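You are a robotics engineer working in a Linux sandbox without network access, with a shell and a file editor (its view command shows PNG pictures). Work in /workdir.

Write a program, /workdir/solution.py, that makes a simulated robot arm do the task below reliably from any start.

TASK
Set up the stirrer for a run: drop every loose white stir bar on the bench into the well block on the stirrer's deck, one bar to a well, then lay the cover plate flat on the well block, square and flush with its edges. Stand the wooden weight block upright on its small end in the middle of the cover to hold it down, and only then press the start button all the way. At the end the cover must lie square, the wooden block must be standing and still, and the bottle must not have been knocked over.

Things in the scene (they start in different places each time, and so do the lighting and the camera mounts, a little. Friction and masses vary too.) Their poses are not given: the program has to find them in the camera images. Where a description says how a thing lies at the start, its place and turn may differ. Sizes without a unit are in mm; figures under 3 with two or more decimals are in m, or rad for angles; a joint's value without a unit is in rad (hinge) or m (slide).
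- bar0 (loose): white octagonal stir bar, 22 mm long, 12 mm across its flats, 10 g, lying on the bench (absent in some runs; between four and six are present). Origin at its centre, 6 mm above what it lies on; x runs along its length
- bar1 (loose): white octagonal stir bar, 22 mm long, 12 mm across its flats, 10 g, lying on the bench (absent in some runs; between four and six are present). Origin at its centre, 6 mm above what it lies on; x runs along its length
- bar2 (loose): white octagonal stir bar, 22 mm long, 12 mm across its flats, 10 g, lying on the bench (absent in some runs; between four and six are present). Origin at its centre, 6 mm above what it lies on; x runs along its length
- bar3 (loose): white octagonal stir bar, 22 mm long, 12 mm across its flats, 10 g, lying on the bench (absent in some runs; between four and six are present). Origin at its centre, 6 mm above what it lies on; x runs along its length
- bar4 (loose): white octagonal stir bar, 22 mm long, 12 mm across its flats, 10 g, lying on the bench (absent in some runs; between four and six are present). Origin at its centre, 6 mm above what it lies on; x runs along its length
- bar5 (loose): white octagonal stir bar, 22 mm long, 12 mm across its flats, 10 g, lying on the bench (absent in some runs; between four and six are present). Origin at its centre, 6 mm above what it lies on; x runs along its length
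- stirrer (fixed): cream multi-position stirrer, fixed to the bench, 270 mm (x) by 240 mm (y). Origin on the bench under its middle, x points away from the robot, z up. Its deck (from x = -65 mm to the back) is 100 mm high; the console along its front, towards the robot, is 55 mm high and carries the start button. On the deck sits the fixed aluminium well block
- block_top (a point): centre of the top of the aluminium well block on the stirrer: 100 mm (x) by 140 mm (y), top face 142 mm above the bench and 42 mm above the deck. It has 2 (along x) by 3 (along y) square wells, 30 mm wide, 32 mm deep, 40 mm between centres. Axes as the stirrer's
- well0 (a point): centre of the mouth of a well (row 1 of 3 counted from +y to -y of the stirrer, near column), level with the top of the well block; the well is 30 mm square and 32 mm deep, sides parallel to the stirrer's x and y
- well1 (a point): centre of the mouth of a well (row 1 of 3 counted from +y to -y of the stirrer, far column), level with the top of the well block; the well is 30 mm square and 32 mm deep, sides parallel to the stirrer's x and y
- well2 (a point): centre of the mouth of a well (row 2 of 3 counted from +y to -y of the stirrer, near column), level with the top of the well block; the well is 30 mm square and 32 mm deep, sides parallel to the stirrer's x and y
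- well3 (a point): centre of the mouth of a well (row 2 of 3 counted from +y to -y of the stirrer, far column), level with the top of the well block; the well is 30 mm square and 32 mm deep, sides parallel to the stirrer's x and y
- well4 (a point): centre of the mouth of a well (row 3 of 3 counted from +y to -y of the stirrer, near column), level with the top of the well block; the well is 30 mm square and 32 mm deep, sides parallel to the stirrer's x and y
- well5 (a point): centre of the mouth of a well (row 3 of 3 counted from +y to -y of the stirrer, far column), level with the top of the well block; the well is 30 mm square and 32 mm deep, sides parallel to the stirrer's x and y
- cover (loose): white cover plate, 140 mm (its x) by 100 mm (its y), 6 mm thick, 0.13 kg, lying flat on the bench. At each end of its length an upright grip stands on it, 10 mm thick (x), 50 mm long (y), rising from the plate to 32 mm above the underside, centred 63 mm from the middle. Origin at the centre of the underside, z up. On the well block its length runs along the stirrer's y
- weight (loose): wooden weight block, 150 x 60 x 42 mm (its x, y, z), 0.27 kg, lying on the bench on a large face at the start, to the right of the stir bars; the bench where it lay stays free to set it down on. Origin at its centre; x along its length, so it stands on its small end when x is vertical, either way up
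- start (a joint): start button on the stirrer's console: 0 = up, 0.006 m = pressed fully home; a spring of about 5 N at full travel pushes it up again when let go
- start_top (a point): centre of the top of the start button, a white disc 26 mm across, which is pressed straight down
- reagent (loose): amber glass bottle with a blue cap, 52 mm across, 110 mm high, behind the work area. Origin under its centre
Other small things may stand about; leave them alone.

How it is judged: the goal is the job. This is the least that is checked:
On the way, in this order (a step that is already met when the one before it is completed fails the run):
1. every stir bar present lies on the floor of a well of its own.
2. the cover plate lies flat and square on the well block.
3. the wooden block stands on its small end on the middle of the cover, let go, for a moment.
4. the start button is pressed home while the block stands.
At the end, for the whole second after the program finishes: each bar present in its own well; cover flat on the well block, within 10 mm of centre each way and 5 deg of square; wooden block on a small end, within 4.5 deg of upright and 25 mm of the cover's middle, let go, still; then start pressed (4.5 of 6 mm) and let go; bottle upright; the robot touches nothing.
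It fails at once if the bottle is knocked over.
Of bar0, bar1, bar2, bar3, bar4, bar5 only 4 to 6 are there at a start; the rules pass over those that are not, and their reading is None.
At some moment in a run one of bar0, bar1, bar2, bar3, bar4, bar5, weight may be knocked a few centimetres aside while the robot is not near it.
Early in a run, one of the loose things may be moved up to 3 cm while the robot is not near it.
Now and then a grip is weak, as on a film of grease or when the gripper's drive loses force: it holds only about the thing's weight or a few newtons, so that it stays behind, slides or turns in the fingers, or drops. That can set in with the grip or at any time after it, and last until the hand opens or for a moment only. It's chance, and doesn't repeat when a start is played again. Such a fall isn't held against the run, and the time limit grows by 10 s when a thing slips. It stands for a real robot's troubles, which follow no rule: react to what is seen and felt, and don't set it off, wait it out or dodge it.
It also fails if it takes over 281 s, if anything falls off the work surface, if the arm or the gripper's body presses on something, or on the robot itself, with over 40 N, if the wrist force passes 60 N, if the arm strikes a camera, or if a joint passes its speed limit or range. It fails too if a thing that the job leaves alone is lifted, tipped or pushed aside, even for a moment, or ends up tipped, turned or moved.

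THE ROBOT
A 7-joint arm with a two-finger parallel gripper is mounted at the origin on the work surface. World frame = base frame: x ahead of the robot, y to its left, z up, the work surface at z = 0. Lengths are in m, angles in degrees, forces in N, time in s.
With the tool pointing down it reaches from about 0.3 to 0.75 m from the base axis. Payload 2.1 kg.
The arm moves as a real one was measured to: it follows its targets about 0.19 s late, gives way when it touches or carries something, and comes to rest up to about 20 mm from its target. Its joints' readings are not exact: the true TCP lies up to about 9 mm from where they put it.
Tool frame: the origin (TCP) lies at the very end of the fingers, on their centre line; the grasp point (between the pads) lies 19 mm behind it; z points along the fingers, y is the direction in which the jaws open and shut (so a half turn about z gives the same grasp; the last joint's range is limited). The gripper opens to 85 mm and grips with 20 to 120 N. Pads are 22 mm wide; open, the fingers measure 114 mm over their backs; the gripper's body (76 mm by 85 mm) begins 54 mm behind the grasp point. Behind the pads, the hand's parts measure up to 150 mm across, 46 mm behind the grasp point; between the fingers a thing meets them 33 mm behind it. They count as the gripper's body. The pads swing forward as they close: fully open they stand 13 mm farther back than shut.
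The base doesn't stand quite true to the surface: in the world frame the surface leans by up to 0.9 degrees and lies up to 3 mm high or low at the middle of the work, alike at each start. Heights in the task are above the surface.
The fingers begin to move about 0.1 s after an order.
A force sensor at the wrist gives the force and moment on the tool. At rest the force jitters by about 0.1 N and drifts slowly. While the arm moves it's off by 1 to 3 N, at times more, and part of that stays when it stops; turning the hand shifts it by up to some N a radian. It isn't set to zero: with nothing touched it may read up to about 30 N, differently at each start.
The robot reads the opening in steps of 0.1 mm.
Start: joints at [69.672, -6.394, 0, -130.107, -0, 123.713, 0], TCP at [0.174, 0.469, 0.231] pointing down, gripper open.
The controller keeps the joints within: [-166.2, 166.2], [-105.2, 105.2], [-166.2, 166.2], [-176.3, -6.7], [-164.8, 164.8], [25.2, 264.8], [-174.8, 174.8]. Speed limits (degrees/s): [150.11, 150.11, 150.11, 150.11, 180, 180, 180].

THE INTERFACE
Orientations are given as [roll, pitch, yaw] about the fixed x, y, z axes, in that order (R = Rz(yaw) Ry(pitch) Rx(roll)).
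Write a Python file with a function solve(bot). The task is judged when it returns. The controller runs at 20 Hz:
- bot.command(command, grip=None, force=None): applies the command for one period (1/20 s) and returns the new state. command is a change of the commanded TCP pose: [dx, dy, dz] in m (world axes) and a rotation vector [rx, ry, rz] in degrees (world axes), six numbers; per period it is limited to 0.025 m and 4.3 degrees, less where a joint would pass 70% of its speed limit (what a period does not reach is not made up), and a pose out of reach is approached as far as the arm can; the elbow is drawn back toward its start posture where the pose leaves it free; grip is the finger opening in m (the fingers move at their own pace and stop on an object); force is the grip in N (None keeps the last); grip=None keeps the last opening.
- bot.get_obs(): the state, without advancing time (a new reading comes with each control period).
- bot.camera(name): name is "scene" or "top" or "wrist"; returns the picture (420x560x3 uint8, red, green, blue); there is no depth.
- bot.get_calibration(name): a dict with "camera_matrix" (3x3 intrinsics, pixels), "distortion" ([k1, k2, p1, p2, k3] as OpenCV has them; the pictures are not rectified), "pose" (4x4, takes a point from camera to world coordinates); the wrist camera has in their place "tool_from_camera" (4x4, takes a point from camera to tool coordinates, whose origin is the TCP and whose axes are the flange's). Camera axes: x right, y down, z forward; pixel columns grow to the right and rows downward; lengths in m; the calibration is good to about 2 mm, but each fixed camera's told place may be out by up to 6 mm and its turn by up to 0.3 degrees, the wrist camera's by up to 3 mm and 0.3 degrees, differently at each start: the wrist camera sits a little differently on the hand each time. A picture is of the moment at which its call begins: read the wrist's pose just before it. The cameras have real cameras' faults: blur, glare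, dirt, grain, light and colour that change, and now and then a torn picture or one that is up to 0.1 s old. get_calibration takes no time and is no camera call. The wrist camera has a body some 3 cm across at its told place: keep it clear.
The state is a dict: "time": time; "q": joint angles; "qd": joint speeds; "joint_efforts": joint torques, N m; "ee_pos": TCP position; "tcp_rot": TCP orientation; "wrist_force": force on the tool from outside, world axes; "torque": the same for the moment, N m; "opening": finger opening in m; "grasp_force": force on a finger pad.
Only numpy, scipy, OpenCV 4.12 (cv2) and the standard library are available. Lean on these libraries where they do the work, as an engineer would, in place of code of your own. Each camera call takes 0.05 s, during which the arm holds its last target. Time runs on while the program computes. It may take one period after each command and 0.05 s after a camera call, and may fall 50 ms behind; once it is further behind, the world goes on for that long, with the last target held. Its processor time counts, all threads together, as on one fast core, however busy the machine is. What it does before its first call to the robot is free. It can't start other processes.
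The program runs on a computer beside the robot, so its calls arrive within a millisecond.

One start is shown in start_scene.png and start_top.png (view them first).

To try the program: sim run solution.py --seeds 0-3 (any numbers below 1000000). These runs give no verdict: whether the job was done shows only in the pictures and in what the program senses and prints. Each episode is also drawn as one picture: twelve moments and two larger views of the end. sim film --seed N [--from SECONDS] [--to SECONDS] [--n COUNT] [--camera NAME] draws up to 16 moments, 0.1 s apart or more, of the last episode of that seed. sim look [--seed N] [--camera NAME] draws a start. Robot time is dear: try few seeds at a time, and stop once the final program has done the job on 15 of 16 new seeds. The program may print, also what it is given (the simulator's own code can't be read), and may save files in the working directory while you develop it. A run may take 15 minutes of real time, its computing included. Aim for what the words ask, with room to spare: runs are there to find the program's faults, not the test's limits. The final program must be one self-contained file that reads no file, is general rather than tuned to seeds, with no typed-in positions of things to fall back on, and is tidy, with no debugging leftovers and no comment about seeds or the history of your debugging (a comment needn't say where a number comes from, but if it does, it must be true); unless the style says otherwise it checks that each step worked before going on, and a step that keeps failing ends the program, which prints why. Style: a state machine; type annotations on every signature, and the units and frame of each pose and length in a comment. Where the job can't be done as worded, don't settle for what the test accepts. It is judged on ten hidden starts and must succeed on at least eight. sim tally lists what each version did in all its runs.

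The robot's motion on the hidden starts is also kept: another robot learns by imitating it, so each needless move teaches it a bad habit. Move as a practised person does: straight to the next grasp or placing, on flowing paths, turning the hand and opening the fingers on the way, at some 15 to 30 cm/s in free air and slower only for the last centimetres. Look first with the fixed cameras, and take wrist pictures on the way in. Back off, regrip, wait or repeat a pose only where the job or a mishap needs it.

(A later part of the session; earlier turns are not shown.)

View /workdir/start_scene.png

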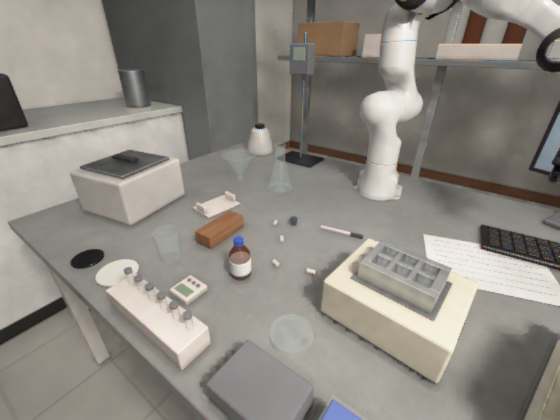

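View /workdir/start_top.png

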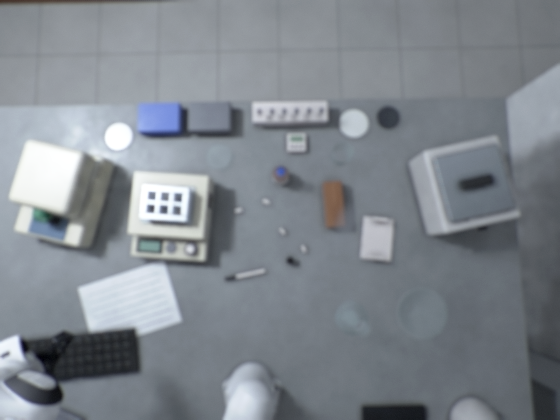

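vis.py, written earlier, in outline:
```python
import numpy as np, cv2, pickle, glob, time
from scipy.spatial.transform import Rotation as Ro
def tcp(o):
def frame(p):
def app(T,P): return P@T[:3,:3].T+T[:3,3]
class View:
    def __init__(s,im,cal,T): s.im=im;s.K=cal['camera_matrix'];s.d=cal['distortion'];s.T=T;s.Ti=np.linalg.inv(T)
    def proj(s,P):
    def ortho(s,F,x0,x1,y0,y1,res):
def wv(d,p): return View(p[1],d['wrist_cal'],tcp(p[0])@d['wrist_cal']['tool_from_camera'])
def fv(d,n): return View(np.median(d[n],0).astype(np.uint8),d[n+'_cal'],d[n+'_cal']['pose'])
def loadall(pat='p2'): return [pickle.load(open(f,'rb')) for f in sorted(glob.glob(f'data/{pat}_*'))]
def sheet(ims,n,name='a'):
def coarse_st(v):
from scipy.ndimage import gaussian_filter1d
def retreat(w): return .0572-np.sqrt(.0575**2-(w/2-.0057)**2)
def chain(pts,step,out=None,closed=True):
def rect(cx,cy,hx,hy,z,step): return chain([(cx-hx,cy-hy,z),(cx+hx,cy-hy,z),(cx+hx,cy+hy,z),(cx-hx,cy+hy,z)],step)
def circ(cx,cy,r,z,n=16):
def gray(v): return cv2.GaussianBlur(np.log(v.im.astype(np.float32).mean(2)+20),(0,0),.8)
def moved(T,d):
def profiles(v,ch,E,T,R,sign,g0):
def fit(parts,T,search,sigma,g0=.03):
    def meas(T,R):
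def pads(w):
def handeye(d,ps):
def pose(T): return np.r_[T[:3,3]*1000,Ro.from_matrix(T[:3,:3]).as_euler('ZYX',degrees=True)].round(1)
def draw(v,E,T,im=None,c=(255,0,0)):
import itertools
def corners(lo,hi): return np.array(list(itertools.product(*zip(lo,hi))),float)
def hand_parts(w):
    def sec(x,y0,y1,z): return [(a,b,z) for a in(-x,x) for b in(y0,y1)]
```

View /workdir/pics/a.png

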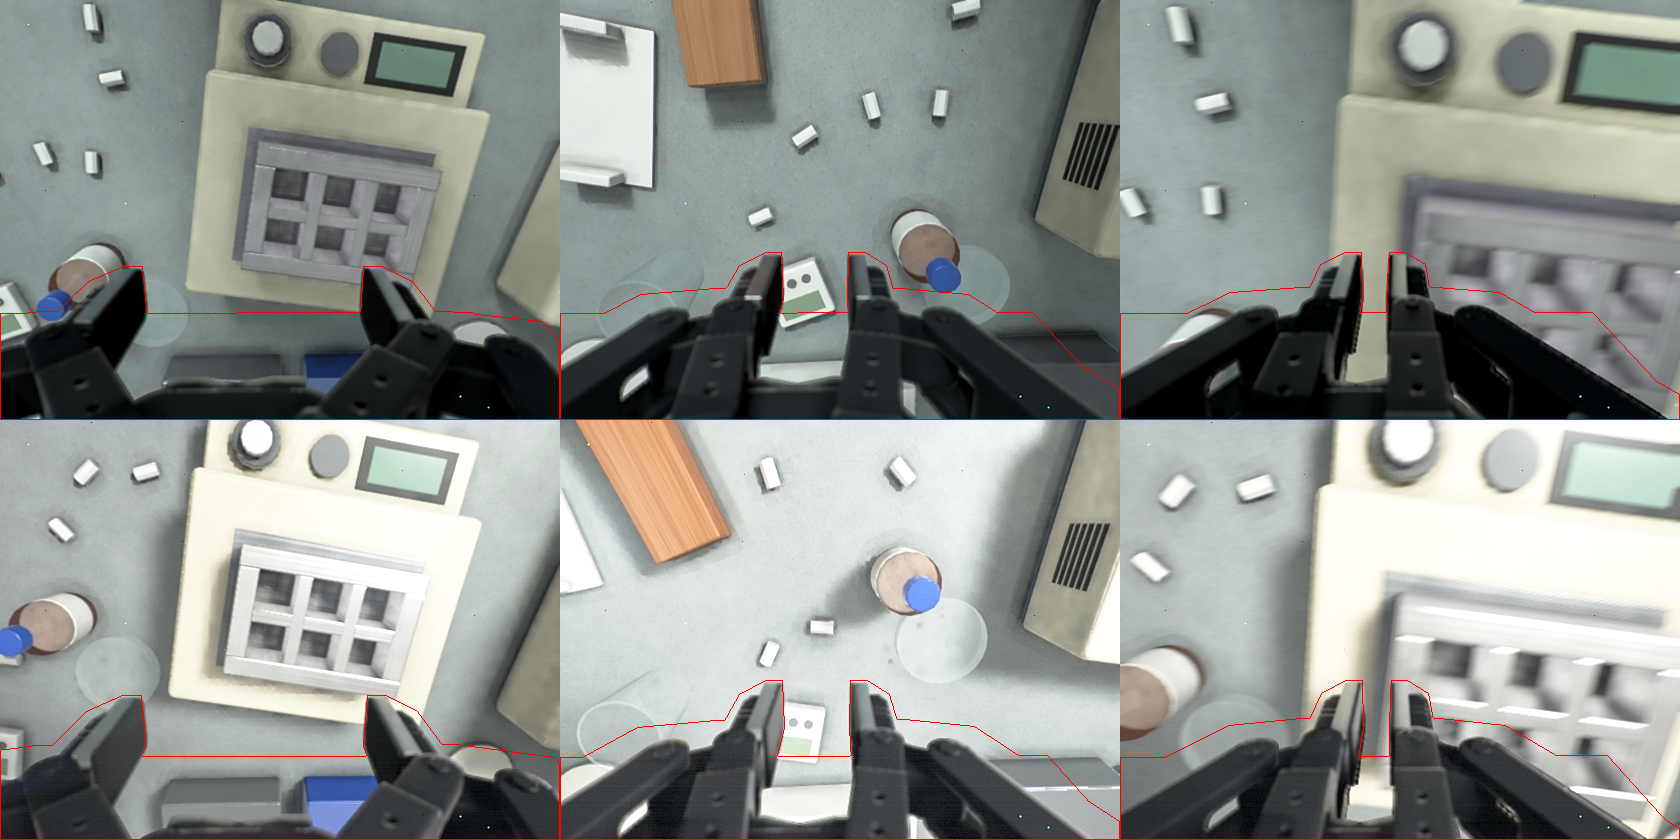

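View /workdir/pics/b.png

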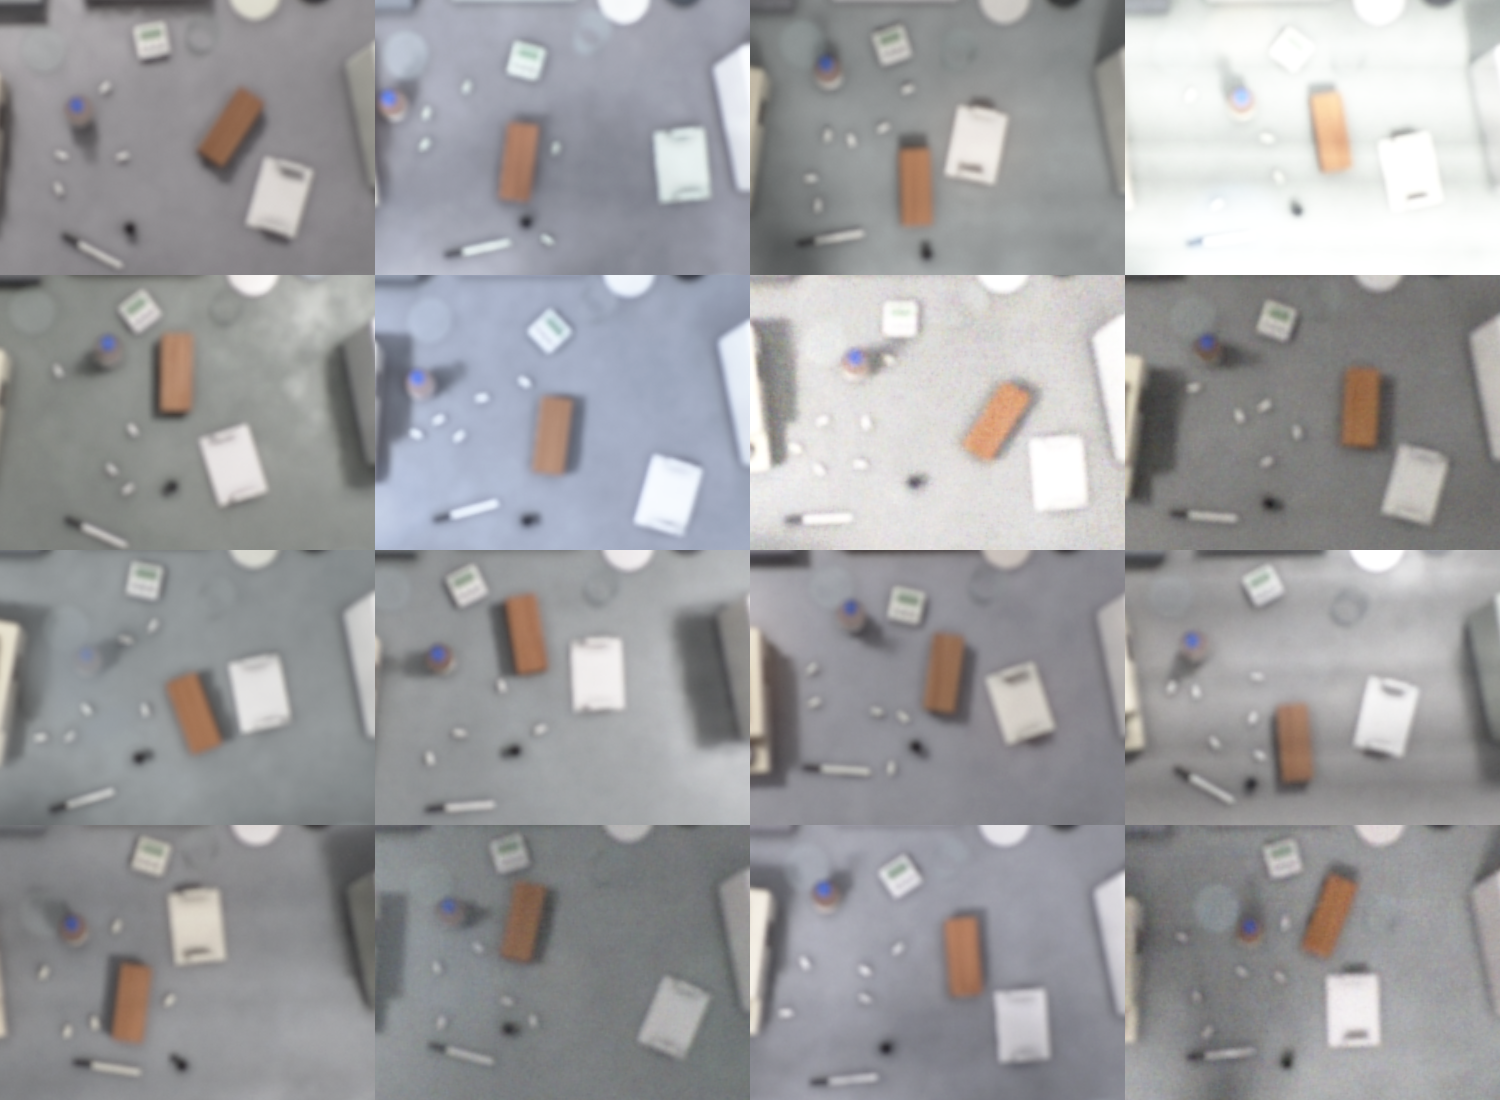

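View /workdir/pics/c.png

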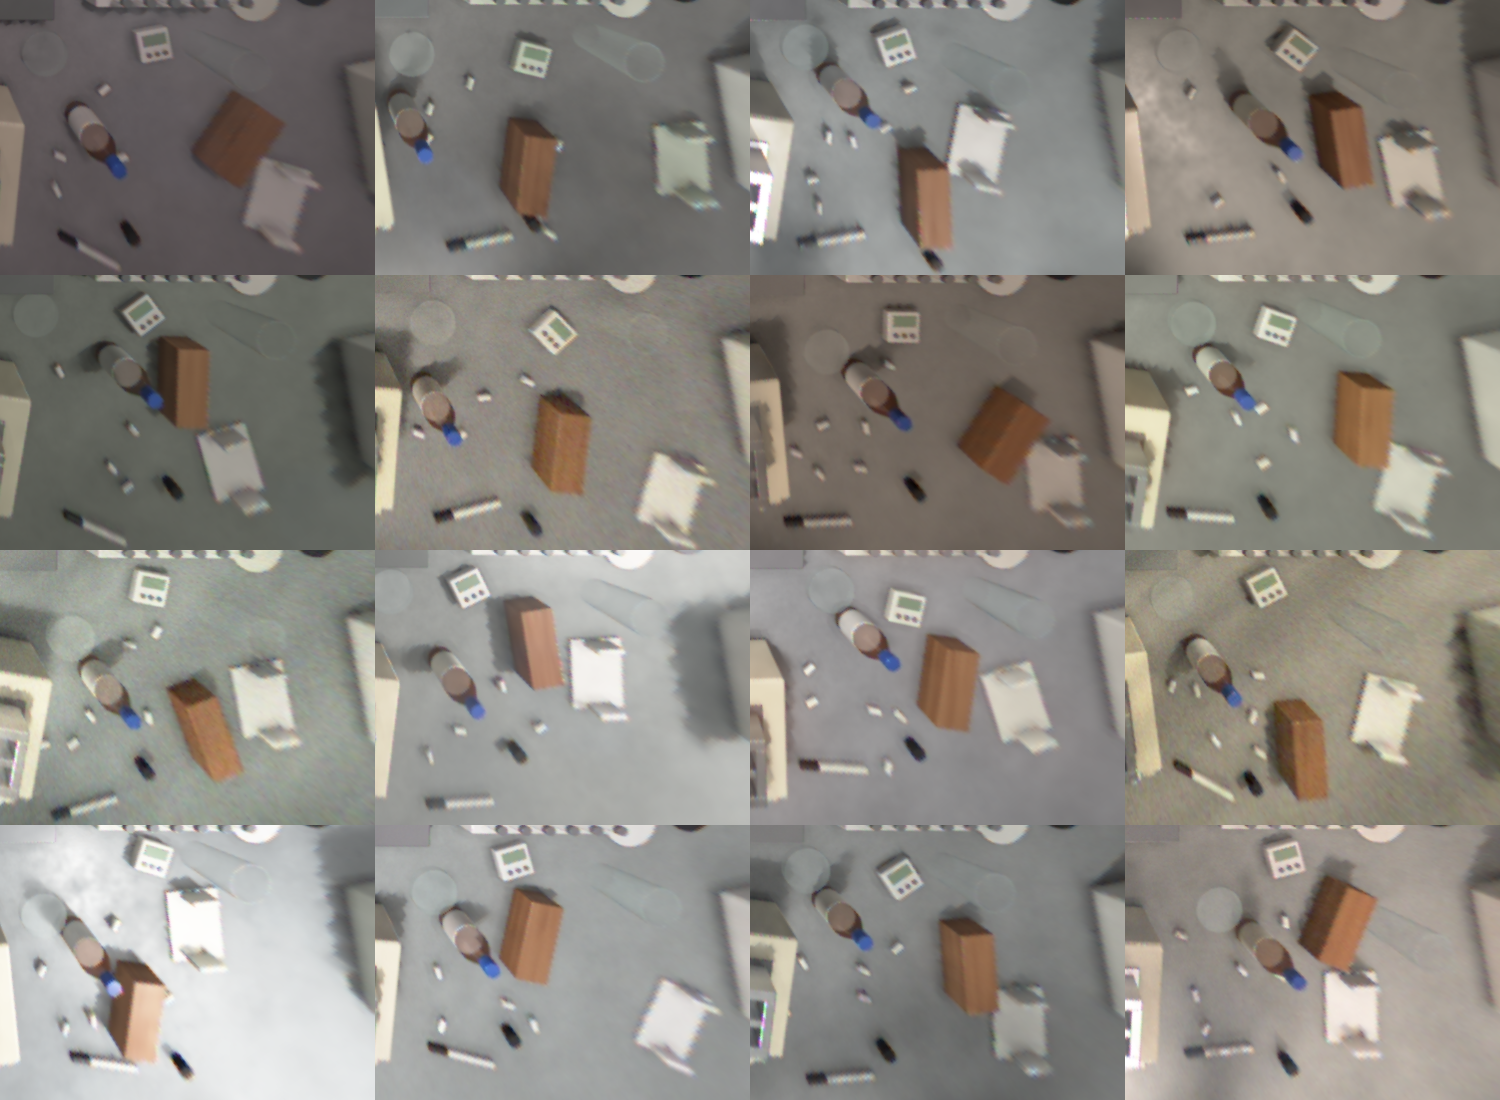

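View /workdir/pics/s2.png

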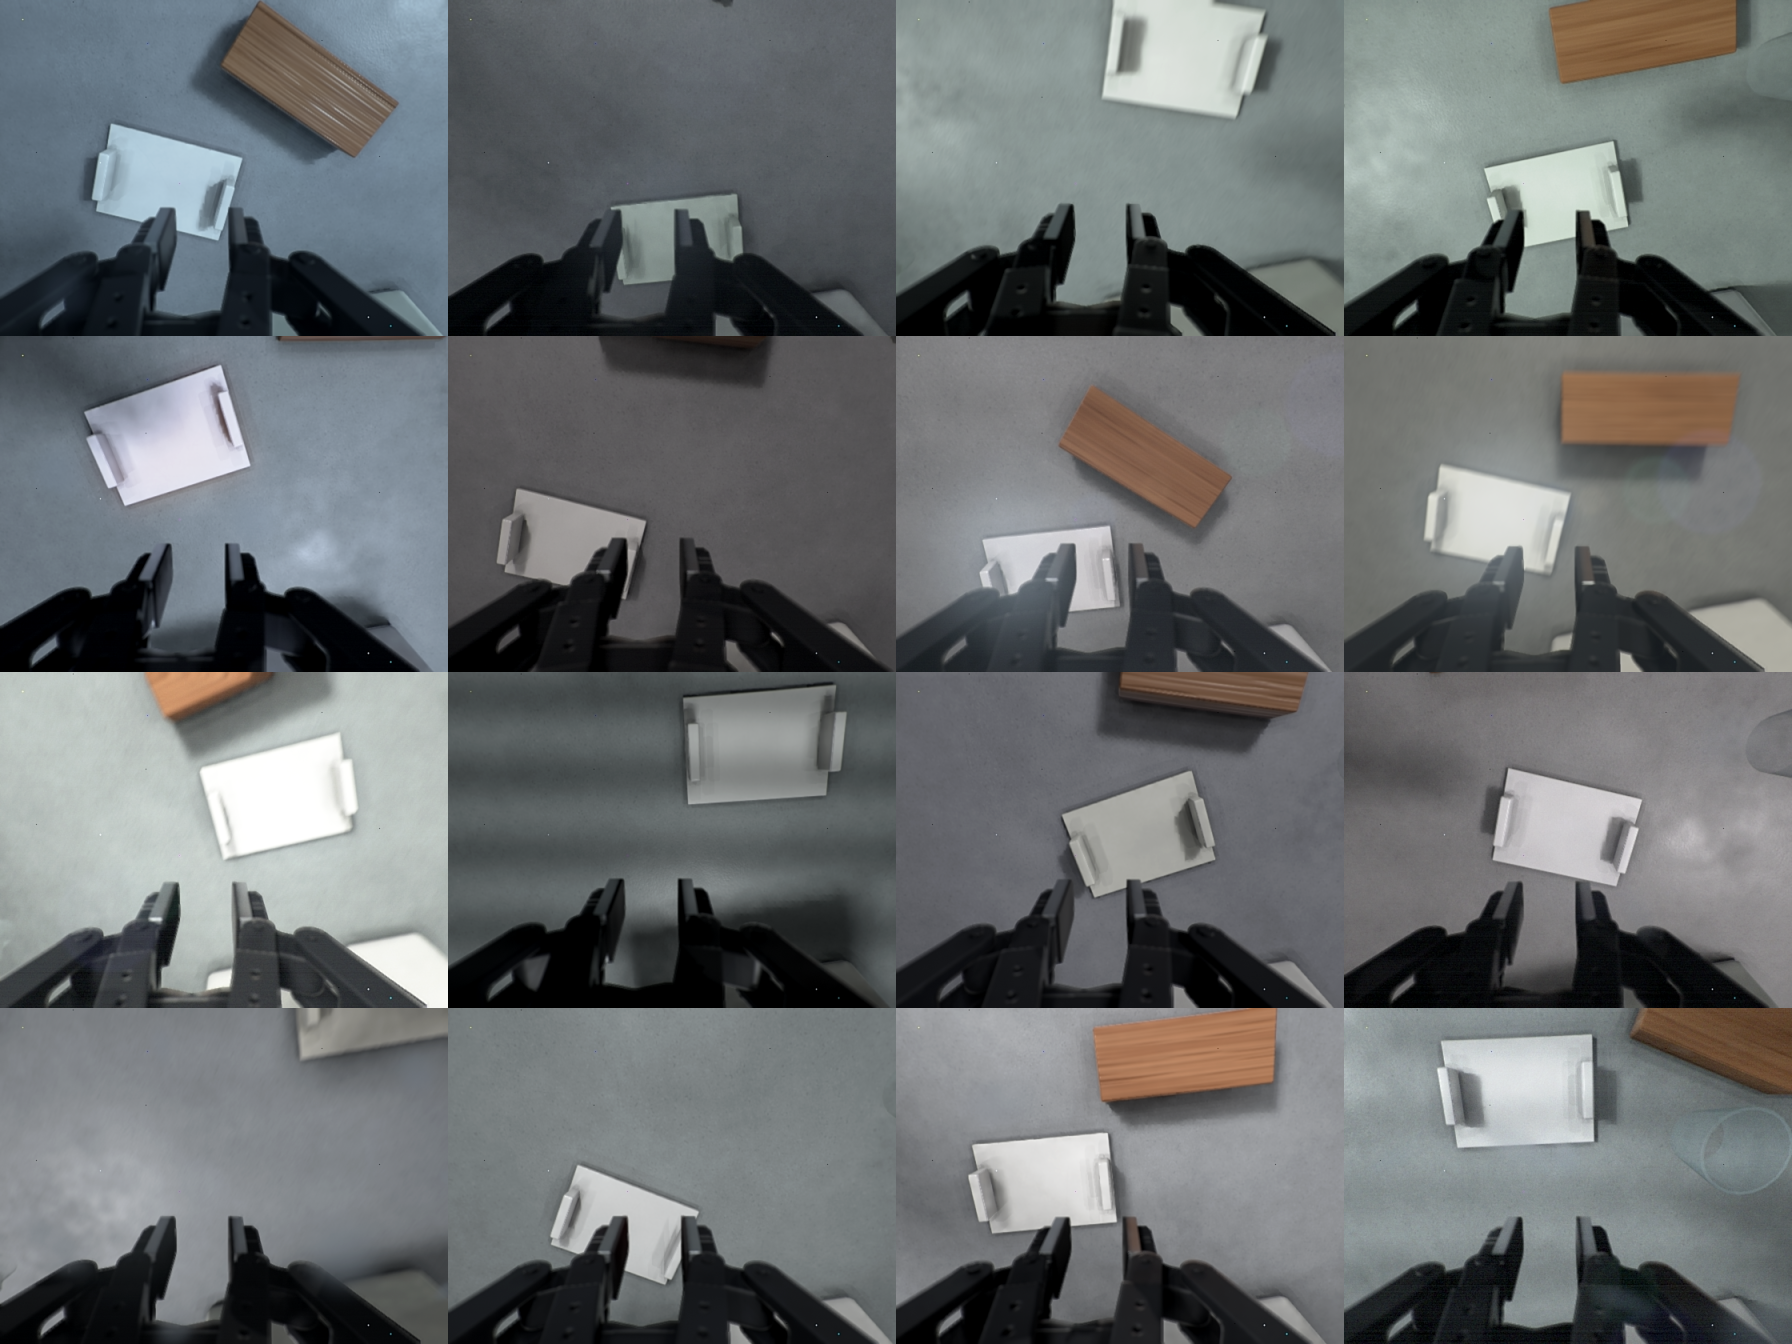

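```bash
cd /workdir; mkdir -p src; cat > src/a_head.py <<'E'
"""Set up the stirrer: bars into the wells, cover on, weight block upright on it, press start.

Units: lengths in m, angles in degrees, forces in N, times in s, unless a comment says otherwise.
Frames: "world" is the robot's base frame, "tool" is the TCP's, and the "block frame" has its
origin at the centre of the well block's top and the stirrer's axes.
A `Frame` is a 4x4 matrix that takes a thing's own coordinates to the frame named beside it.
A `Pose` is a TCP pose in the world, [x, y, z, yaw, pitch, roll]; zero angles point straight down.
"""
from __future__ import annotations

import itertools
from dataclasses import dataclass
from enum import Enum, auto
from functools import cached_property, lru_cache
from typing import Any, Callable, Iterator, Sequence

import cv2
import numpy as np
from scipy.ndimage import gaussian_filter1d
from scipy.spatial import ConvexHull
from scipy.spatial.transform import Rotation

cv2.setNumThreads(1)

Array = np.ndarray
Frame = np.ndarray
Pose = np.ndarray
Vector = Sequence[float] | np.ndarray
Box = tuple[Vector, Vector]  # lowest and highest corner, m, in the owner's frame

# ---------------------------------------------------------------------------------- the things
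BAR_LENGTH, BAR_WIDTH = 0.022, 0.012  # m
BARS_LEAST, BARS_MOST = 4, 6
BLOCK_HEIGHT = 0.142  # m, top of the well block above the bench
WELL_HALF, WELL_DEPTH = 0.015, 0.032  # m
# Mouths of the wells, m, block frame; the row farthest from the bars comes first.
WELLS = np.array([(x, y, 0.0) for y in (0.04, 0.0, -0.04) for x in (0.02, -0.02)])
WELL_BLOCK: Box = ((-0.05, -0.07, -0.042), (0.05, 0.07, 0.0))  # m, block frame
DECK: Box = ((-0.10, -0.12, -0.142), (0.10, 0.12, -0.042))  # m, block frame
CONSOLE: Box = ((-0.17, -0.12, -0.142), (-0.10, 0.12, -0.087))  # m, block frame
BUTTON = np.array([-0.132, -0.0755, -0.071])  # m, block frame: centre of the button's top
BUTTON_TRAVEL = 0.006  # m
PLATE: Box = ((-0.07, -0.05, 0.0), (0.07, 0.05, 0.006))  # m, cover frame
GRIP_X = 0.063  # m, cover frame: middle of a grip
GRIPS: list[Box] = [((x - 0.005, -0.025, 0.006), (x + 0.005, 0.025, 0.032))  # m, cover frame
                    for x in (-GRIP_X, GRIP_X)]
WEIGHT_HALF = np.array([0.075, 0.030, 0.021])  # m, weight frame
BOTTLE_HEIGHT = 0.110  # m
# The bottle as a stack of balls: (height above the bench, radius), m.
BOTTLE_BALLS = ((0.015, 0.027), (0.03, 0.027), (0.045, 0.027), (0.06, 0.027), (0.08, 0.019),
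                (0.10, 0.016))
SEARCH_AREA = (0.28, 0.82, -0.62, 0.50)  # m, world: x and y limits of the bench the arm works on
REACH = (0.30, 0.80)  # m from the base axis


class StepFailed(Exception):
    """A step can't be done; the message says why."""


# ------------------------------------------------------------------------------------ geometry
def frame(position: Vector, yaw: float = 0.0, pitch: float = 0.0, roll: float = 0.0) -> Frame:
    """Frame from a position (m) and angles (deg), both in the parent frame."""
    result = np.eye(4)
    result[:3, :3] = Rotation.from_euler("ZYX", [yaw, pitch, roll], degrees=True).as_matrix()
    result[:3, 3] = position
    return result


def tool_frame(pose: Pose) -> Frame:
    """Tool-to-world frame of a pose."""
    return frame(pose[:3], pose[3], pose[4], pose[5] + 180.0)


def pose_of(tool: Frame) -> Pose:
    """Pose of a tool-to-world frame."""
    turn = Rotation.from_matrix(tool[:3, :3] * [1, -1, -1])
    return np.r_[tool[:3, 3], turn.as_euler("ZYX", degrees=True)]


def apply(to_parent: Frame, points: Vector) -> Array:
    """Points (m) taken from a frame to its parent."""
    return np.asarray(points) @ to_parent[:3, :3].T + to_parent[:3, 3]


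def relative(to_parent: Frame, points: Vector) -> Array:
    """Points (m) taken from the parent into a frame."""
    return (np.asarray(points) - to_parent[:3, 3]) @ to_parent[:3, :3]


def nudged(start: Frame, change: Array) -> Frame:
    """A frame shifted by change[:3] (m) and turned on the spot by change[3:] (deg), parent axes."""
    result = start.copy()
    result[:3, 3] += change[:3]
    result[:3, :3] = cv2.Rodrigues(np.radians(change[3:]))[0] @ start[:3, :3]
    return result


def twist(goal: Frame, start: Frame) -> Array:
    """Shift (m) and rotation vector (rad) from one frame to another, parent axes."""
    turn = Rotation.from_matrix(goal[:3, :3] @ start[:3, :3].T)
    return np.r_[goal[:3, 3] - start[:3, 3], turn.as_rotvec()]


def heading(thing: Frame) -> float:
    """Direction of a frame's x axis about the parent's z, deg."""
    return float(np.degrees(np.arctan2(thing[1, 0], thing[0, 0])))


def slant(axis: Array) -> float:
    """Angle between a unit axis, either way along it, and the parent's z, deg."""
    return float(np.degrees(np.arccos(min(abs(axis[2]), 1.0))))


def wrap(angle: float, period: float = 360.0) -> float:
    """The equivalent angle nearest to zero, deg."""
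    return (angle + period / 2) % period - period / 2


def norm(vector: Vector) -> float:
    return float(np.linalg.norm(vector))


def corners(box: Box) -> Array:
    """The eight corners of a box, m, in its owner's frame."""
    return np.array(list(itertools.product(*zip(*box))), float)


def over(box: Box, point: Array, margin: float = 0.0) -> bool:
    """Whether a point (m, owner's frame) lies within the box's outline grown by a margin (m)."""
    return all(box[0][i] - margin <= point[i] <= box[1][i] + margin for i in (0, 1))


def lid_points(box: Box) -> Array:
    """A grid of points on a box's top, m, in its owner's frame."""
    xs, ys = (np.linspace(box[0][i], box[1][i], int((box[1][i] - box[0][i]) / 0.01) + 2)
              for i in (0, 1))
    return np.array([(x, y, box[1][2]) for x in xs for y in ys])


def tip_retreat(opening: float) -> float:
    """How far the fingertips stand behind the TCP (m) at an opening (m)."""
    return 0.0575 - float(np.sqrt(0.0575 ** 2 - (opening / 2 - 0.0057) ** 2))


def finger_parts(opening: float) -> list[Array]:
    """Corners of the convex parts of both fingers, m, tool frame, at an opening (m)."""
    tip, gap = -tip_retreat(opening), opening / 2

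    def section(half_x: float, inner: float, outer: float, z: float) -> list[Vector]:
        return [(x, y, z) for x in (-half_x, half_x) for y in (inner, outer)]

    pad = (section(0.011, gap, gap + 0.007, tip) + section(0.011, gap, gap + 0.0145, tip - 0.014)
           + section(0.011, gap, gap + 0.0145, tip - 0.038))
    links = (section(0.014, gap + 0.001, gap + 0.016, tip - 0.036)
             + section(0.015, gap + 0.001, gap + 0.033, tip - 0.050)
             + section(0.0195, 0.007, 0.068, -0.100))
    return [np.array(part) * (1, side, 1) for part in (pad, links) for side in (-1, 1)]


@lru_cache(maxsize=None)
def hand_planes(opening: float) -> list[Array]:
    """Face planes (m, tool frame) of each convex part of the hand: fingers, body and camera."""
    ring = np.radians(np.arange(22.5, 360, 45))
    body = np.array([(0.041 * np.cos(a), 0.046 * np.sin(a), z) for a in ring for z in (-0.073, -0.25)])
    camera = corners(((-0.092, -0.026, -0.16), (-0.04, 0.01, -0.124)))
    return [np.unique(ConvexHull(part).equations.round(6), axis=0)
            for part in finger_parts(opening) + [body, camera]]


def hand_clearance(tool: Frame, opening: float, balls: Array) -> float:
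    """Least distance (m) from the hand to balls [x, y, z, radius] (m, world)."""
    points = relative(tool, balls[:, :3]).T
    return min(float(((planes[:, :3] @ points + planes[:, 3:]).max(0) - balls[:, 3]).min(initial=1.0))
               for planes in hand_planes(opening))


E
cat > src/b_vision.py <<'E'
# --------------------------------------------------------------------------------- edge models
# An edge model has a row per sample: point (m, the thing's frame), unit tangent, and polarity
# (+1: brighter to the left of the tangent, -1: darker, 0: either).
def polyline(points: Sequence[Vector], spacing: float, polarity: int) -> Array:
    """Edge samples every `spacing` (m) along straight lines through points (m)."""
    rows = []
    for start, end in itertools.pairwise(np.array(points, float)):
        length = norm(end - start)
        count = max(1, round(length / spacing))
        rows += [np.r_[start + (i + 0.5) / count * (end - start), (end - start) / length, polarity]
                 for i in range(count)]
    return np.array(rows)


def rectangle(centre: Vector, half_x: float, half_y: float, spacing: float, polarity: int) -> Array:
    """Edge samples round a level rectangle; lengths in m, in the thing's frame."""
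    signs = ((-1, -1), (1, -1), (1, 1), (-1, 1), (-1, -1))
    return polyline([np.add(centre, (i * half_x, j * half_y, 0)) for i, j in signs], spacing, polarity)


def circle(centre: Vector, radius: float, polarity: int) -> Array:
    """Edge samples round a level circle; lengths in m, in the thing's frame."""
    angles = np.linspace(0, 2 * np.pi, 21)
    return polyline([np.add(centre, (radius * np.cos(a), radius * np.sin(a), 0)) for a in angles],
                    radius, polarity)


def unhidden(edges: Array, eye: Array, boxes: Sequence[Box]) -> Array:
    """The samples that no box hides from the eye (m, the thing's frame)."""
    ray = eye - edges[:, :3] + 1e-9
    seen = np.ones(len(edges), bool)
    for low, high in boxes:
        near = (np.add(low, 0.001) - edges[:, :3]) / ray
        far = (np.add(high, -0.001) - edges[:, :3]) / ray
        seen &= np.maximum(np.minimum(near, far).max(1), 0) >= np.maximum(near, far).min(1)
    return edges[seen]


class Prism:
    """Edges of a convex prism along x; `profile` is its (y, z) outline, anticlockwise, m."""

    def __init__(self, profile: Sequence[Vector], length: float, spacing: float) -> None:
        back, front = (np.array([(x, y, z) for y, z in profile]) for x in (-length / 2, length / 2))
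        sides = np.cross(np.roll(front, -1, 0) - front, (1, 0, 0))
        along = np.array([1.0, 0.0, 0.0])
        lines = []  # start, end, and the normals of the faces to the left and to the right
        for i in range(len(profile)):
            lines += [(front[i - 1], front[i], along, sides[i - 1]),
                      (back[i], back[i - 1], -along, sides[i - 1]),
                      (back[i], front[i], sides[i - 1], sides[i])]
        self.rows = np.array([np.r_[row, left, right] for start, end, left, right in lines
                              for row in polyline([start, end], spacing, 0)])
        self.corners = np.vstack([back, front])  # m, the prism's frame

    def _facing(self, eye: Array) -> tuple[Array, Array]:
        ray = eye - self.rows[:, :3]
        return (self.rows[:, 7:10] * ray).sum(1) > 0, (self.rows[:, 10:13] * ray).sum(1) > 0

    def outline(self, eye: Array) -> Array:
        """The silhouette from the eye (m, the prism's frame), brighter inside."""
        left, right = self._facing(eye)
        return np.c_[self.rows[:, :6], np.where(left, 1, -1)][left != right]

    def outline_and_ends(self, eye: Array) -> Array:
        """The silhouette and the visible rims of the ends, from the eye (m, the prism's frame)."""
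        left, right = self._facing(eye)
        return self.rows[(left != right) | (left & (np.abs(self.rows[:, 3]) < 0.5)), :7]


BAR = Prism([(0.0065 * np.cos(a), 0.0065 * np.sin(a)) for a in np.radians(np.arange(22.5, 360, 45))],
            BAR_LENGTH, 0.002)
WEIGHT = Prism([WEIGHT_HALF[1:] * sign for sign in ((-1, -1), (1, -1), (1, 1), (-1, 1))],
               2 * WEIGHT_HALF[0], 0.004)
# m, block frame: the well block, its foot plate, the deck, the display and the button.
BLOCK_EDGES = np.vstack([rectangle(well, WELL_HALF, WELL_HALF, 0.006, 0) for well in WELLS]
                        + [rectangle((0, 0, 0), 0.05, 0.07, 0.007, 0)])
HOUSING_EDGES = np.vstack([rectangle((0, 0, -0.041), 0.060, 0.080, 0.008, -1),
                           rectangle((0, 0, -0.043), 0.099, 0.119, 0.012, 0),
                           rectangle((-0.130, 0.0575, -0.086), 0.022, 0.042, 0.007, -1),
                           rectangle((-0.130, 0.0575, -0.086), 0.015, 0.034, 0.007, 1),
                           circle(BUTTON, 0.013, 1)])
PLATE_EDGES = rectangle((0, 0, PLATE[1][2]), 0.07, 0.05, 0.004, 1)  # m, cover frame
GRIP_EDGES = np.vstack([rectangle((x, 0, 0.032), 0.005, 0.025, 0.005, 0)  # m, cover frame
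                        for x in (-GRIP_X, GRIP_X)])


def stirrer_edges(eye: Array) -> Array:
    """The stirrer's edges seen from the eye (m, block frame)."""
    return np.vstack([BLOCK_EDGES, unhidden(HOUSING_EDGES, eye, (WELL_BLOCK, DECK))])


def cover_edges(eye: Array) -> Array:
    """The cover's edges seen from the eye (m, cover frame)."""
    return np.vstack([GRIP_EDGES, unhidden(PLATE_EDGES, eye, GRIPS)])


def pad_edges(opening: float) -> Array:
    """Outline of the two finger pads as the wrist camera sees it, m, tool frame."""
    tip, gap = -tip_retreat(opening), opening / 2
    line = np.array([(-0.011, gap + 0.0067, tip - 0.006), (-0.011, gap + 0.0067, tip),
                     (-0.011, gap, tip), (0.011, gap, tip), (0.011, gap, tip - 0.02)])
    return np.vstack([polyline(line, 0.0015, 1), polyline(line * (1, -1, 1), 0.0015, -1)])


# ------------------------------------------------------------------------------------ pictures
class View:
    """A picture, the camera's place when it was taken, and the parts of it to be ignored."""

    def __init__(self, image: Array, calibration: dict[str, Any], camera: Frame) -> None:
        self.image = image
        self.calibration = calibration
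        self.camera = camera  # camera to world
        self.hidden = np.zeros(image.shape[:2], np.uint8)

    @cached_property
    def _log(self) -> Array:
        return cv2.log(cv2.GaussianBlur(self.image.astype(np.float32), (0, 0), 0.8) + 20)

    def _mix(self, red: float, green: float, blue: float) -> Array:
        return cv2.transform(self._log, np.array([[red, green, blue]], np.float32))

    @cached_property
    def light(self) -> Array:
        return self._mix(0.25, 0.35, 0.4)

    @cached_property
    def wood(self) -> Array:
        return self._mix(1.0, -0.6, -0.4)

    @cached_property
    def blue(self) -> Array:
        return self._mix(-0.6, -0.4, 1.0)

    def project(self, points: Vector) -> Array:
        """Pixels of points (m, world), for an array of any shape."""
        local = relative(self.camera, points)
        depth = np.maximum(local[..., 2], 0.005)
        x, y = local[..., 0] / depth, local[..., 1] / depth
        k1, k2, p1, p2, k3 = self.calibration["distortion"]
        r2 = np.minimum(x * x + y * y, 1.6)
        gain = 1 + r2 * (k1 + r2 * (k2 + r2 * k3))
        bent = np.stack([x * gain + 2 * p1 * x * y + p2 * (r2 + 2 * x * x),
                         y * gain + 2 * p2 * x * y + p1 * (r2 + 2 * y * y)], -1)
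        matrix = self.calibration["camera_matrix"]
        return bent * np.diag(matrix)[:2] + matrix[:2, 2]

    def on_level(self, pixel: Vector, height: float) -> Array:
        """The point (m, world) at a given height (m, world) that a pixel shows."""
        flat = cv2.undistortPoints(np.array([[pixel]], float), self.calibration["camera_matrix"],
                                   self.calibration["distortion"])
        ray = self.camera[:3, :3] @ np.r_[flat.ravel(), 1.0]
        return self.camera[:3, 3] + ray * (height - self.camera[2, 3]) / ray[2]

    def shows(self, points: Vector) -> Array:
        """Which points (m, world) fall on usable parts of the picture."""
        pixels = np.rint(self.project(np.atleast_2d(points))).astype(int)
        inside = np.clip(pixels, 3, np.array(self.hidden.shape[::-1]) - 4)
        return (inside == pixels).all(1) & (self.hidden[inside[:, 1], inside[:, 0]] == 0)

    def silhouette(self, points: Array) -> Array:
        """Mask of the convex hull of points (m, world)."""
        mask = np.zeros_like(self.hidden)
        if relative(self.camera, points)[:, 2].max() > 0:
            pixels = np.clip(self.project(points), -8000, 8000).astype(np.int32)
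            cv2.fillConvexPoly(mask, cv2.convexHull(pixels), 1)
        return mask

    def without(self, solids: Sequence[Array], margin: int = 4) -> View:
        """The same view with convex solids (corners, m, world) and a margin (pixels) ignored."""
        other = View(self.image, self.calibration, self.camera)
        other.__dict__.update(self.__dict__)
        mask = np.max([self.silhouette(solid) for solid in solids], 0)
        other.hidden = self.hidden | cv2.dilate(mask, np.ones((2 * margin + 1,) * 2, np.uint8))
        return other

    def plan(self, channel: Array, area: Vector, height: float, cell: float) -> tuple[Array, Array]:
        """A channel seen from above, and where that is valid; rows run along y, columns along x.

        `area` holds the x and y limits and `height` the level (m, world); `cell` is m per pixel.
        """
        blocks = [int((area[i + 1] - area[i]) / cell / 4) + 1 for i in (0, 2)]
        x, y = np.meshgrid(*[area[2 * i] + cell * (4 * np.arange(n) + 1.5) for i, n in enumerate(blocks)])
        coarse = self.project(np.stack([x, y, np.full_like(x, height)], -1)).astype(np.float32)
        pixels = cv2.resize(coarse, None, fx=4, fy=4)
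        return (cv2.remap(channel, pixels, None, cv2.INTER_LINEAR, borderMode=cv2.BORDER_REPLICATE),
                cv2.remap(self.hidden, pixels, None, cv2.INTER_NEAREST, borderValue=1) == 0)


def sample(image: Array, pixels: Array) -> Array:
    """Interpolated values at a two-dimensional array of pixels."""
    return cv2.remap(image, pixels.astype(np.float32), None, cv2.INTER_LINEAR,
                     borderMode=cv2.BORDER_REPLICATE)


def disc(diameter: float, cell: float) -> Array:
    """Round structuring element; both lengths in m."""
    return cv2.getStructuringElement(cv2.MORPH_ELLIPSE, (int(diameter / cell) | 1,) * 2)


# -------------------------------------------------------------------------------- pose fitting
EdgeModel = Callable[[Array], Array]


def edge_profiles(view: View, channel: str, model: EdgeModel, thing: Frame,
                  reach: int) -> tuple[Array, Array]:
    """Edge strength within `reach` pixels across each model edge, and its pixels per m and deg."""
    edges = model(relative(thing, view.camera[:3, 3]))
    edges = edges[view.shows(apply(thing, edges[:, :3]))]
    if not len(edges):
        return np.zeros((0, 2 * reach + 1)), np.zeros((0, 6))
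    points = apply(thing, edges[:, :3])
    pixels = view.project(points)
    along = view.project(points + 0.001 * edges[:, 3:6] @ thing[:3, :3].T) - pixels
    along /= np.linalg.norm(along, axis=1, keepdims=True) + 1e-9
    left = along[:, ::-1] * (1, -1)
    across = pixels[:, None] + np.arange(-reach - 1, reach + 2)[:, None] * left[:, None]
    values = sum(sample(getattr(view, channel), across + k * along[:, None]) for k in (-2, 0, 2)) / 3
    slope = (values[:, 2:] - values[:, :-2]) / 2
    slope = np.where(edges[:, 6:] == 0, np.abs(slope), np.maximum(slope * edges[:, 6:], 0))
    strength = slope / (slope + 0.03)
    inner = strength[:, 1:-1]
    inner *= np.where((inner >= strength[:, 2:]) & (inner >= strength[:, :-2]), 1.0, 0.5)
    shift = np.stack([((view.project(points + step) - pixels) * left).sum(1) / 1e-4
                      for step in np.eye(3) * 1e-4], 1)
    return strength, np.c_[shift, np.radians(np.cross(points - thing[:3, 3], shift))]


def fit(views: Sequence[View], channel: str, model: EdgeModel, guess: Frame, search: Vector,
        slack: Vector) -> tuple[Frame, float]:
    """Lay an edge model on pictures; returns its frame (world) and the share of edges found.

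    `search` is the half-range of a grid search and `slack` the uncertainty left for the
    refinement, both [x, y, z in m, turns about x, y, z in deg] along the world's axes.
    """
    def measure(thing: Frame, reach: int) -> tuple[Array, Array]:
        parts = [edge_profiles(view, channel, model, thing, reach) for view in views]
        return np.vstack([part[0] for part in parts]), np.vstack([part[1] for part in parts])

    thing, slack = guess, np.array(slack, float)
    for spans in (np.array(search), 0.3 * np.array(search)):
        gain = measure(thing, 1)[1]
        if len(gain) < 12:
            return guess, 0.0
        pixels = np.percentile(np.abs(gain) * spans, 90, axis=0)
        reach, step = int(min(norm(pixels) + 4, 110)), max(pixels.max() / 7, 1.0)
        strength, gain = measure(thing, reach)
        strength = gaussian_filter1d(strength, 0.6 * step, axis=1)
        axes = [np.linspace(-span, span, 2 * int(np.ceil(size / step)) + 1)
                for span, size in zip(spans, pixels)]
        changes = np.stack(np.meshgrid(*axes), -1).reshape(-1, 6)
        columns = np.clip(np.rint(changes @ gain.T) + reach, 0, 2 * reach).astype(int)
        thing = nudged(thing, changes[strength[np.arange(len(gain)), columns].sum(1).argmax()])

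    offsets, total = np.arange(-8, 9), np.zeros(6)
    for windows in ((3.0, 3.0, 2.5, 2.0), (2.0, 1.5, 1.5, 1.2)):  # pixels
        strength, gain = measure(thing, 8)
        gain, change = gain * slack, np.zeros(6)
        for window in np.repeat(windows, 2):
            pull = strength ** 2 * np.exp(-0.5 * ((offsets - (gain @ change)[:, None]) / window) ** 2)
            mass = pull.sum(1) + 1e-9
            weighted = gain.T * (mass / (mass + 0.15))
            change = np.linalg.solve(weighted @ gain + 4 * np.eye(6),
                                     weighted @ (pull @ offsets / mass) - 4 * total)
        thing = nudged(thing, change * slack)
        total += change
    strength = measure(thing, 2)[0]
    if len(strength) < 12:
        return guess, 0.0
    return thing, float((strength[:, 1:4].max(1) > 0.25).mean())


def level(shift: float, turn: float) -> Vector:
    """Search range on a level surface: shift in m, turn about the vertical in deg."""
    return shift, shift, 0.0, 0.0, 0.0, turn


# ----------------------------------------------------------------------------------- detectors
def find_stirrer(top: View, scene: View) -> Frame:
    """Block frame to world, from the pattern of six dark wells."""
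    cell, half = 0.003, 19  # m per pixel, pixels
    plan = top.plan(top.light, SEARCH_AREA, BLOCK_HEIGHT, cell)[0]
    grid = np.stack(np.meshgrid(*[np.arange(-half, half + 1) * cell] * 2, [0.0]), -1)[:, :, 0]
    matches = []
    for yaw in range(-40, 41, 4):
        local = relative(frame((0, 0, 0), yaw), grid)
        wells = (np.abs(local[:, :, None] - WELLS).max(-1) < WELL_HALF).any(-1)
        inside = (np.abs(local[..., 0]) < 0.044) & (np.abs(local[..., 1]) < 0.064)
        pattern = cv2.GaussianBlur(1 - wells.astype(np.float32), (0, 0), 1.2)
        scores = cv2.matchTemplate(plan, (pattern - pattern[inside].mean()) * inside, cv2.TM_CCOEFF_NORMED)
        _, score, _, place = cv2.minMaxLoc(scores)
        matches.append((score, place, yaw))
    score, place, yaw = max(matches)
    if score < 0.4:
        raise StepFailed("the well block is not to be seen")
    guess = frame(np.r_[SEARCH_AREA[::2] + (np.array(place) + half) * cell, BLOCK_HEIGHT], yaw)
    return fit([top, scene], "light", stirrer_edges, guess, level(0.012, 4), level(0.005, 2))[0]


def find_bottle(views: Sequence[View], area: Vector, bench: float) -> Array | None:
    """Foot of the bottle (m, world) from its blue cap, within an area (m, world), or None."""
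    cell, total = 0.003, 0.0  # m per pixel
    for view in views:
        plan, valid = view.plan(view.blue, area, bench + BOTTLE_HEIGHT - 0.005, cell)
        spot = cv2.morphologyEx(cv2.GaussianBlur(plan, (0, 0), 1.0), cv2.MORPH_TOPHAT, disc(0.05, cell))
        total = total + cv2.GaussianBlur(spot * valid, (0, 0), 3.0) / len(views)
    _, score, _, place = cv2.minMaxLoc(total)
    return np.r_[area[::2] + np.array(place) * cell, bench] if score > 0.15 else None


def find_cover(views: Sequence[View], height: float) -> tuple[Frame, float]:
    """Cover frame to world and the fit's quality, for a cover lying at a height (m, world)."""
    cell = 0.004  # m per pixel
    half_x, half_y = round(PLATE[1][0] / cell), round(PLATE[1][1] / cell)
    plans = [view.plan(view.light, SEARCH_AREA, height + PLATE[1][2], cell)[0] for view in views]
    rows, columns = plans[0].shape
    size = int(np.hypot(rows, columns))
    matches = []
    for yaw in range(-90, 90, 6):
        turn = cv2.getRotationMatrix2D((columns / 2, rows / 2), yaw, 1.0)
        turn[:, 2] += ((size - columns) / 2, (size - rows) / 2)
        sides = np.zeros((4, size, size), np.float32)
        for plan in plans:
            turned = cv2.warpAffine(plan, turn, (size, size), borderMode=cv2.BORDER_REPLICATE)
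            for axis, half, kernel in ((1, half_x, (2, 2 * half_y)), (0, half_y, (2 * half_x, 2))):
                slope = np.gradient(turned, axis=axis)
                line = cv2.blur(slope / (np.abs(slope) + 0.025), kernel)
                sides[2 * axis] += np.roll(line, half, axis)
                sides[2 * axis + 1] -= np.roll(line, -half, axis)
        _, score, _, place = cv2.minMaxLoc(sides.min(0) + sides.mean(0))
        matches.append((score, yaw, cv2.invertAffineTransform(turn) @ np.r_[place, 1.0]))
    _, yaw, place = max(matches, key=lambda match: match[0])
    guess = frame(np.r_[SEARCH_AREA[::2] + place * cell, height], yaw)
    return fit(views, "light", cover_edges, guess, level(0.008, 5), level(0.005, 3))


def wood_mask(view: View) -> Array:
    """Pixels much browner than the picture as a whole."""
    brown = view.wood - np.median(view.wood[::4, ::4]) > 0.2
    return cv2.morphologyEx(brown.astype(np.uint8), cv2.MORPH_OPEN, np.ones((3, 3), np.uint8))


def wood_overlap(view: View, mask: Array, weight: Frame) -> float:
    """How well the weight's silhouette (weight frame to world) matches the wood round it, 0 to 1."""
    shape = view.silhouette(apply(weight, WEIGHT.corners)) & (view.hidden == 0)
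    near = mask & cv2.dilate(shape, np.ones((25, 25), np.uint8))
    return np.count_nonzero(shape & near) / max(np.count_nonzero(shape | near), 1)


def find_weight(top: View, scene: View, supports: Sequence[float]) -> Frame | None:
    """Weight frame to world, on any face at one of the given heights (m, world), or None."""
    masks = wood_mask(top), wood_mask(scene)
    blobs = [blob for blob in cv2.findContours(masks[0], cv2.RETR_EXTERNAL, cv2.CHAIN_APPROX_NONE)[0]
             if over((SEARCH_AREA[::2], SEARCH_AREA[1::2]), top.on_level(blob.mean((0, 1)), 0.03))]
    if not blobs:
        return None
    outline = cv2.boxPoints(cv2.minAreaRect(max(blobs, key=cv2.contourArea)))
    sides = np.diff([top.on_level(pixel, 0.03) for pixel in outline[:3]], axis=0)
    length = max(sides, key=norm)
    yaw = np.degrees(np.arctan2(length[1], length[0]))
    # height of the centre above the support (m), yaw, pitch, roll
    stances = [(WEIGHT_HALF[2], yaw, 0, 0), (WEIGHT_HALF[1], yaw, 0, 90)]
    stances += [(WEIGHT_HALF[0], yaw + turn, 90, 0) for turn in (0, 45, 90, 135)]
    guesses = [frame(top.on_level(outline.mean(0), support + rise), *angles)
               for support in supports for rise, *angles in stances]

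    def overlap(weight: Frame) -> float:
        return (wood_overlap(top, masks[0], weight) + wood_overlap(scene, masks[1], weight)) / 2

    fits = [fit([top, scene], "wood", WEIGHT.outline, guess, level(0.012, 10), level(0.005, 5))[0]
            for guess in sorted(guesses, key=overlap)[-2:]]
    best = max(fits, key=overlap)
    return best if overlap(best) > 0.4 else None


def find_bars(view: View, area: Vector, support: float, least: float) -> list[tuple[Frame, float]]:
    """Bar-sized patches brighter than all round them by `least`: (bar frame to world, contrast).

    `area` holds the x and y limits to search and `support` the height they lie on (m, world).
    """
    cell, height = 0.0015, support + 0.008  # m per pixel, m
    plan, valid = view.plan(view.light, area, height, cell)
    spots = cv2.GaussianBlur(plan, (0, 0), 2.5) - cv2.blur(plan, (25, 25))
    usable = cv2.erode(valid.astype(np.uint8), disc(0.026, cell), borderValue=0) > 0
    rows, columns = np.nonzero((spots == cv2.dilate(spots, np.ones((9, 9), np.uint8)))
                               & (spots > 0.4 * least) & usable)
    # m, bar frame: three patches on the bar, then eight round it
    patches = [[(x + i, j) for i in (-0.002, 0, 0.002) for j in (-0.002, 0.002)] for x in (-0.006, 0, 0.006)]
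    patches += [[(x + i, y + j) for i in (-0.004, 0, 0.004) for j in (-0.001, 0.001)]
                for x in (-0.012, 0, 0.012) for y in (-0.0115, 0.0115)]
    patches += [[(x + i, j) for i in (-0.001, 0.001) for j in (-0.004, 0, 0.004)] for x in (-0.0175, 0.0175)]
    yaws = np.arange(-90, 90, 10)
    shapes = np.exp(1j * np.radians(yaws))[:, None, None] * (np.array(patches) @ (1, 1j)) / cell
    shifts = np.array([complex(i, j) for i in (-1.5, 0, 1.5) for j in (-1.5, 0, 1.5)])
    bars: list[tuple[Frame, float]] = []
    for k in np.argsort(-spots[rows, columns])[:40]:
        centres = complex(columns[k], rows[k]) + shifts
        pixels = (centres[:, None, None, None] + shapes).reshape(-1, 6)
        means = sample(plan, np.stack([pixels.real, pixels.imag], -1)).mean(1).reshape(9, len(yaws), -1)
        contrast = means[..., :3].min(-1) - means[..., 3:].max(-1)
        fitness = contrast + means[..., :3].mean(-1) - means[..., 3:].mean(-1)
        i, j = np.unravel_index(fitness.argmax(), fitness.shape)
        place = np.r_[area[0] + centres[i].real * cell, area[2] + centres[i].imag * cell,
                      support + BAR_WIDTH / 2]
        if contrast[i, j] > least and all(norm(place - bar[:3, 3]) > 0.011 for bar, _ in bars):
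            bars.append((frame(place, yaws[j]), float(contrast[i, j])))
    return bars


E
cat > t1.py <<'E'
import pickle,glob,time
exec(open('src/a_head.py').read().replace('from __future__ import annotations','')+open('src/b_vision.py').read().replace('-> View','-> Any'))
from vis import loadall,sheet,tcp,pose
def draw(v,model,T,im,c=(255,0,0)):
    E=model(relative(T,v.camera[:3,3]))
    for u in v.project(apply(T,E[:,:3])): cv2.circle(im,np.int32(np.round(u)),0,c,-1)
def fv(d,n): return View(np.median(d[n],0).astype(np.uint8),d[n+'_cal'],d[n+'_cal']['pose'])
def solids(st,bt,co,we):
    ring=np.array([(np.cos(a),np.sin(a),0) for a in np.arange(8)*np.pi/4])
    return [apply(st,corners(b)) for b in(WELL_BLOCK,DECK,CONSOLE)]+[np.vstack([bt+(0,0,h)+r*ring for h,r in ((0,.027),(.075,.027),(.11,.014))]),apply(co,np.vstack([corners(b) for b in [PLATE]+GRIPS])),apply(we,WEIGHT.corners)]
if __name__=='__main__':
  A=[];B=[];W=[]
  for d in loadall():
    top,sc=fv(d,'top'),fv(d,'scene');t=[time.time()]
    st=find_stirrer(top,sc);t.append(time.time());bt=find_bottle([top,sc],SEARCH_AREA,0);t.append(time.time())
    co,q=find_cover([top,sc],0);t.append(time.time());we=find_weight(top,sc,[0]);t.append(time.time())
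    S=solids(st,bt,co,we)
    for v,L in((top,A),(sc,B)):
        bars=find_bars(v.without(S,0),SEARCH_AREA,0,.02);im=v.image.copy()
        draw(v,stirrer_edges,st,im);draw(v,cover_edges,co,im);draw(v,WEIGHT.outline,we,im,(0,255,0));cv2.circle(im,np.int32(v.project(bt+(0,0,.11))),3,(255,255,0))
        im=cv2.resize(im,None,fx=1.5,fy=1.5)
        for b,c in bars: u=np.int32(v.project(b[:3,3])*1.5);cv2.circle(im,u,9,(255,0,0));cv2.putText(im,'%d'%(c*100),u+[9,0],0,.4,(0,0,255))
        L.append(im[170:470,170:650] if v is top else im[220:520,200:680])
    t.append(time.time());print(pose(st),bt.round(3),pose(co)[[0,1,3]],round(q,2),pose(we),np.diff(t).round(2))
    ps=d['mv']+d['pics'];tc=d['wrist_cal']['tool_from_camera'].copy()
    v=View(np.max([p[1] for p in ps[:4]],0),d['wrist_cal'],tc);T,q=fit([v],'light',lambda e:pad_edges(.0854),np.eye(4),[.005]*3+[0]*3,[.002]*3+[0]*3);tc[:3,3]-=T[:3,3];print('   he',pose(T),q)
    out=[]
    for p in ps:
        o=p[0];v=View(p[1],d['wrist_cal'],tcp(o)@tc).without([apply(tcp(o),P) for P in finger_parts(o['opening'])+[corners(((-.038,-.043,-.11),(.038,.043,-.098)))]]);t0=time.time()
        vv=v.without(S,2);bars=find_bars(vv,SEARCH_AREA,-.003,.02);t1=time.time()
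        for b,c in bars:
            b2,q=fit([v],'light',BAR.outline_and_ends,b,level(.002,8),level(.002,5));out.append((*b2[:2,3],heading(b2),c,q,abs(o['qd']).max()))
    W.append(np.array(out));print('   t',t1-t0)
  sheet(A,4,'a');sheet(B,4,'b')
  ims=[]
  for d,w in zip(loadall(),W):
    im=fv(d,'top').plan(fv(d,'top').image,(.28,.85,-.5,.2),0,.0015)[0]
    for x,y,a,c,q,s in w:
        u=np.array([x-.28,y+.5])/.0015;e=8*np.array([np.cos(np.radians(a)),np.sin(np.radians(a))]);cv2.line(im,np.int32(u-e),np.int32(u+e),(255,0,0) if c>.06 and q>.7 else (0,0,255) if q>.7 else (0,160,0))
    ims.append(np.ascontiguousarray(im.transpose(1,0,2)[::-1,::-1]))
  sheet(ims,4,'c');pickle.dump(W,open('data/W.pkl','wb'))
E
python3 t1.py
```

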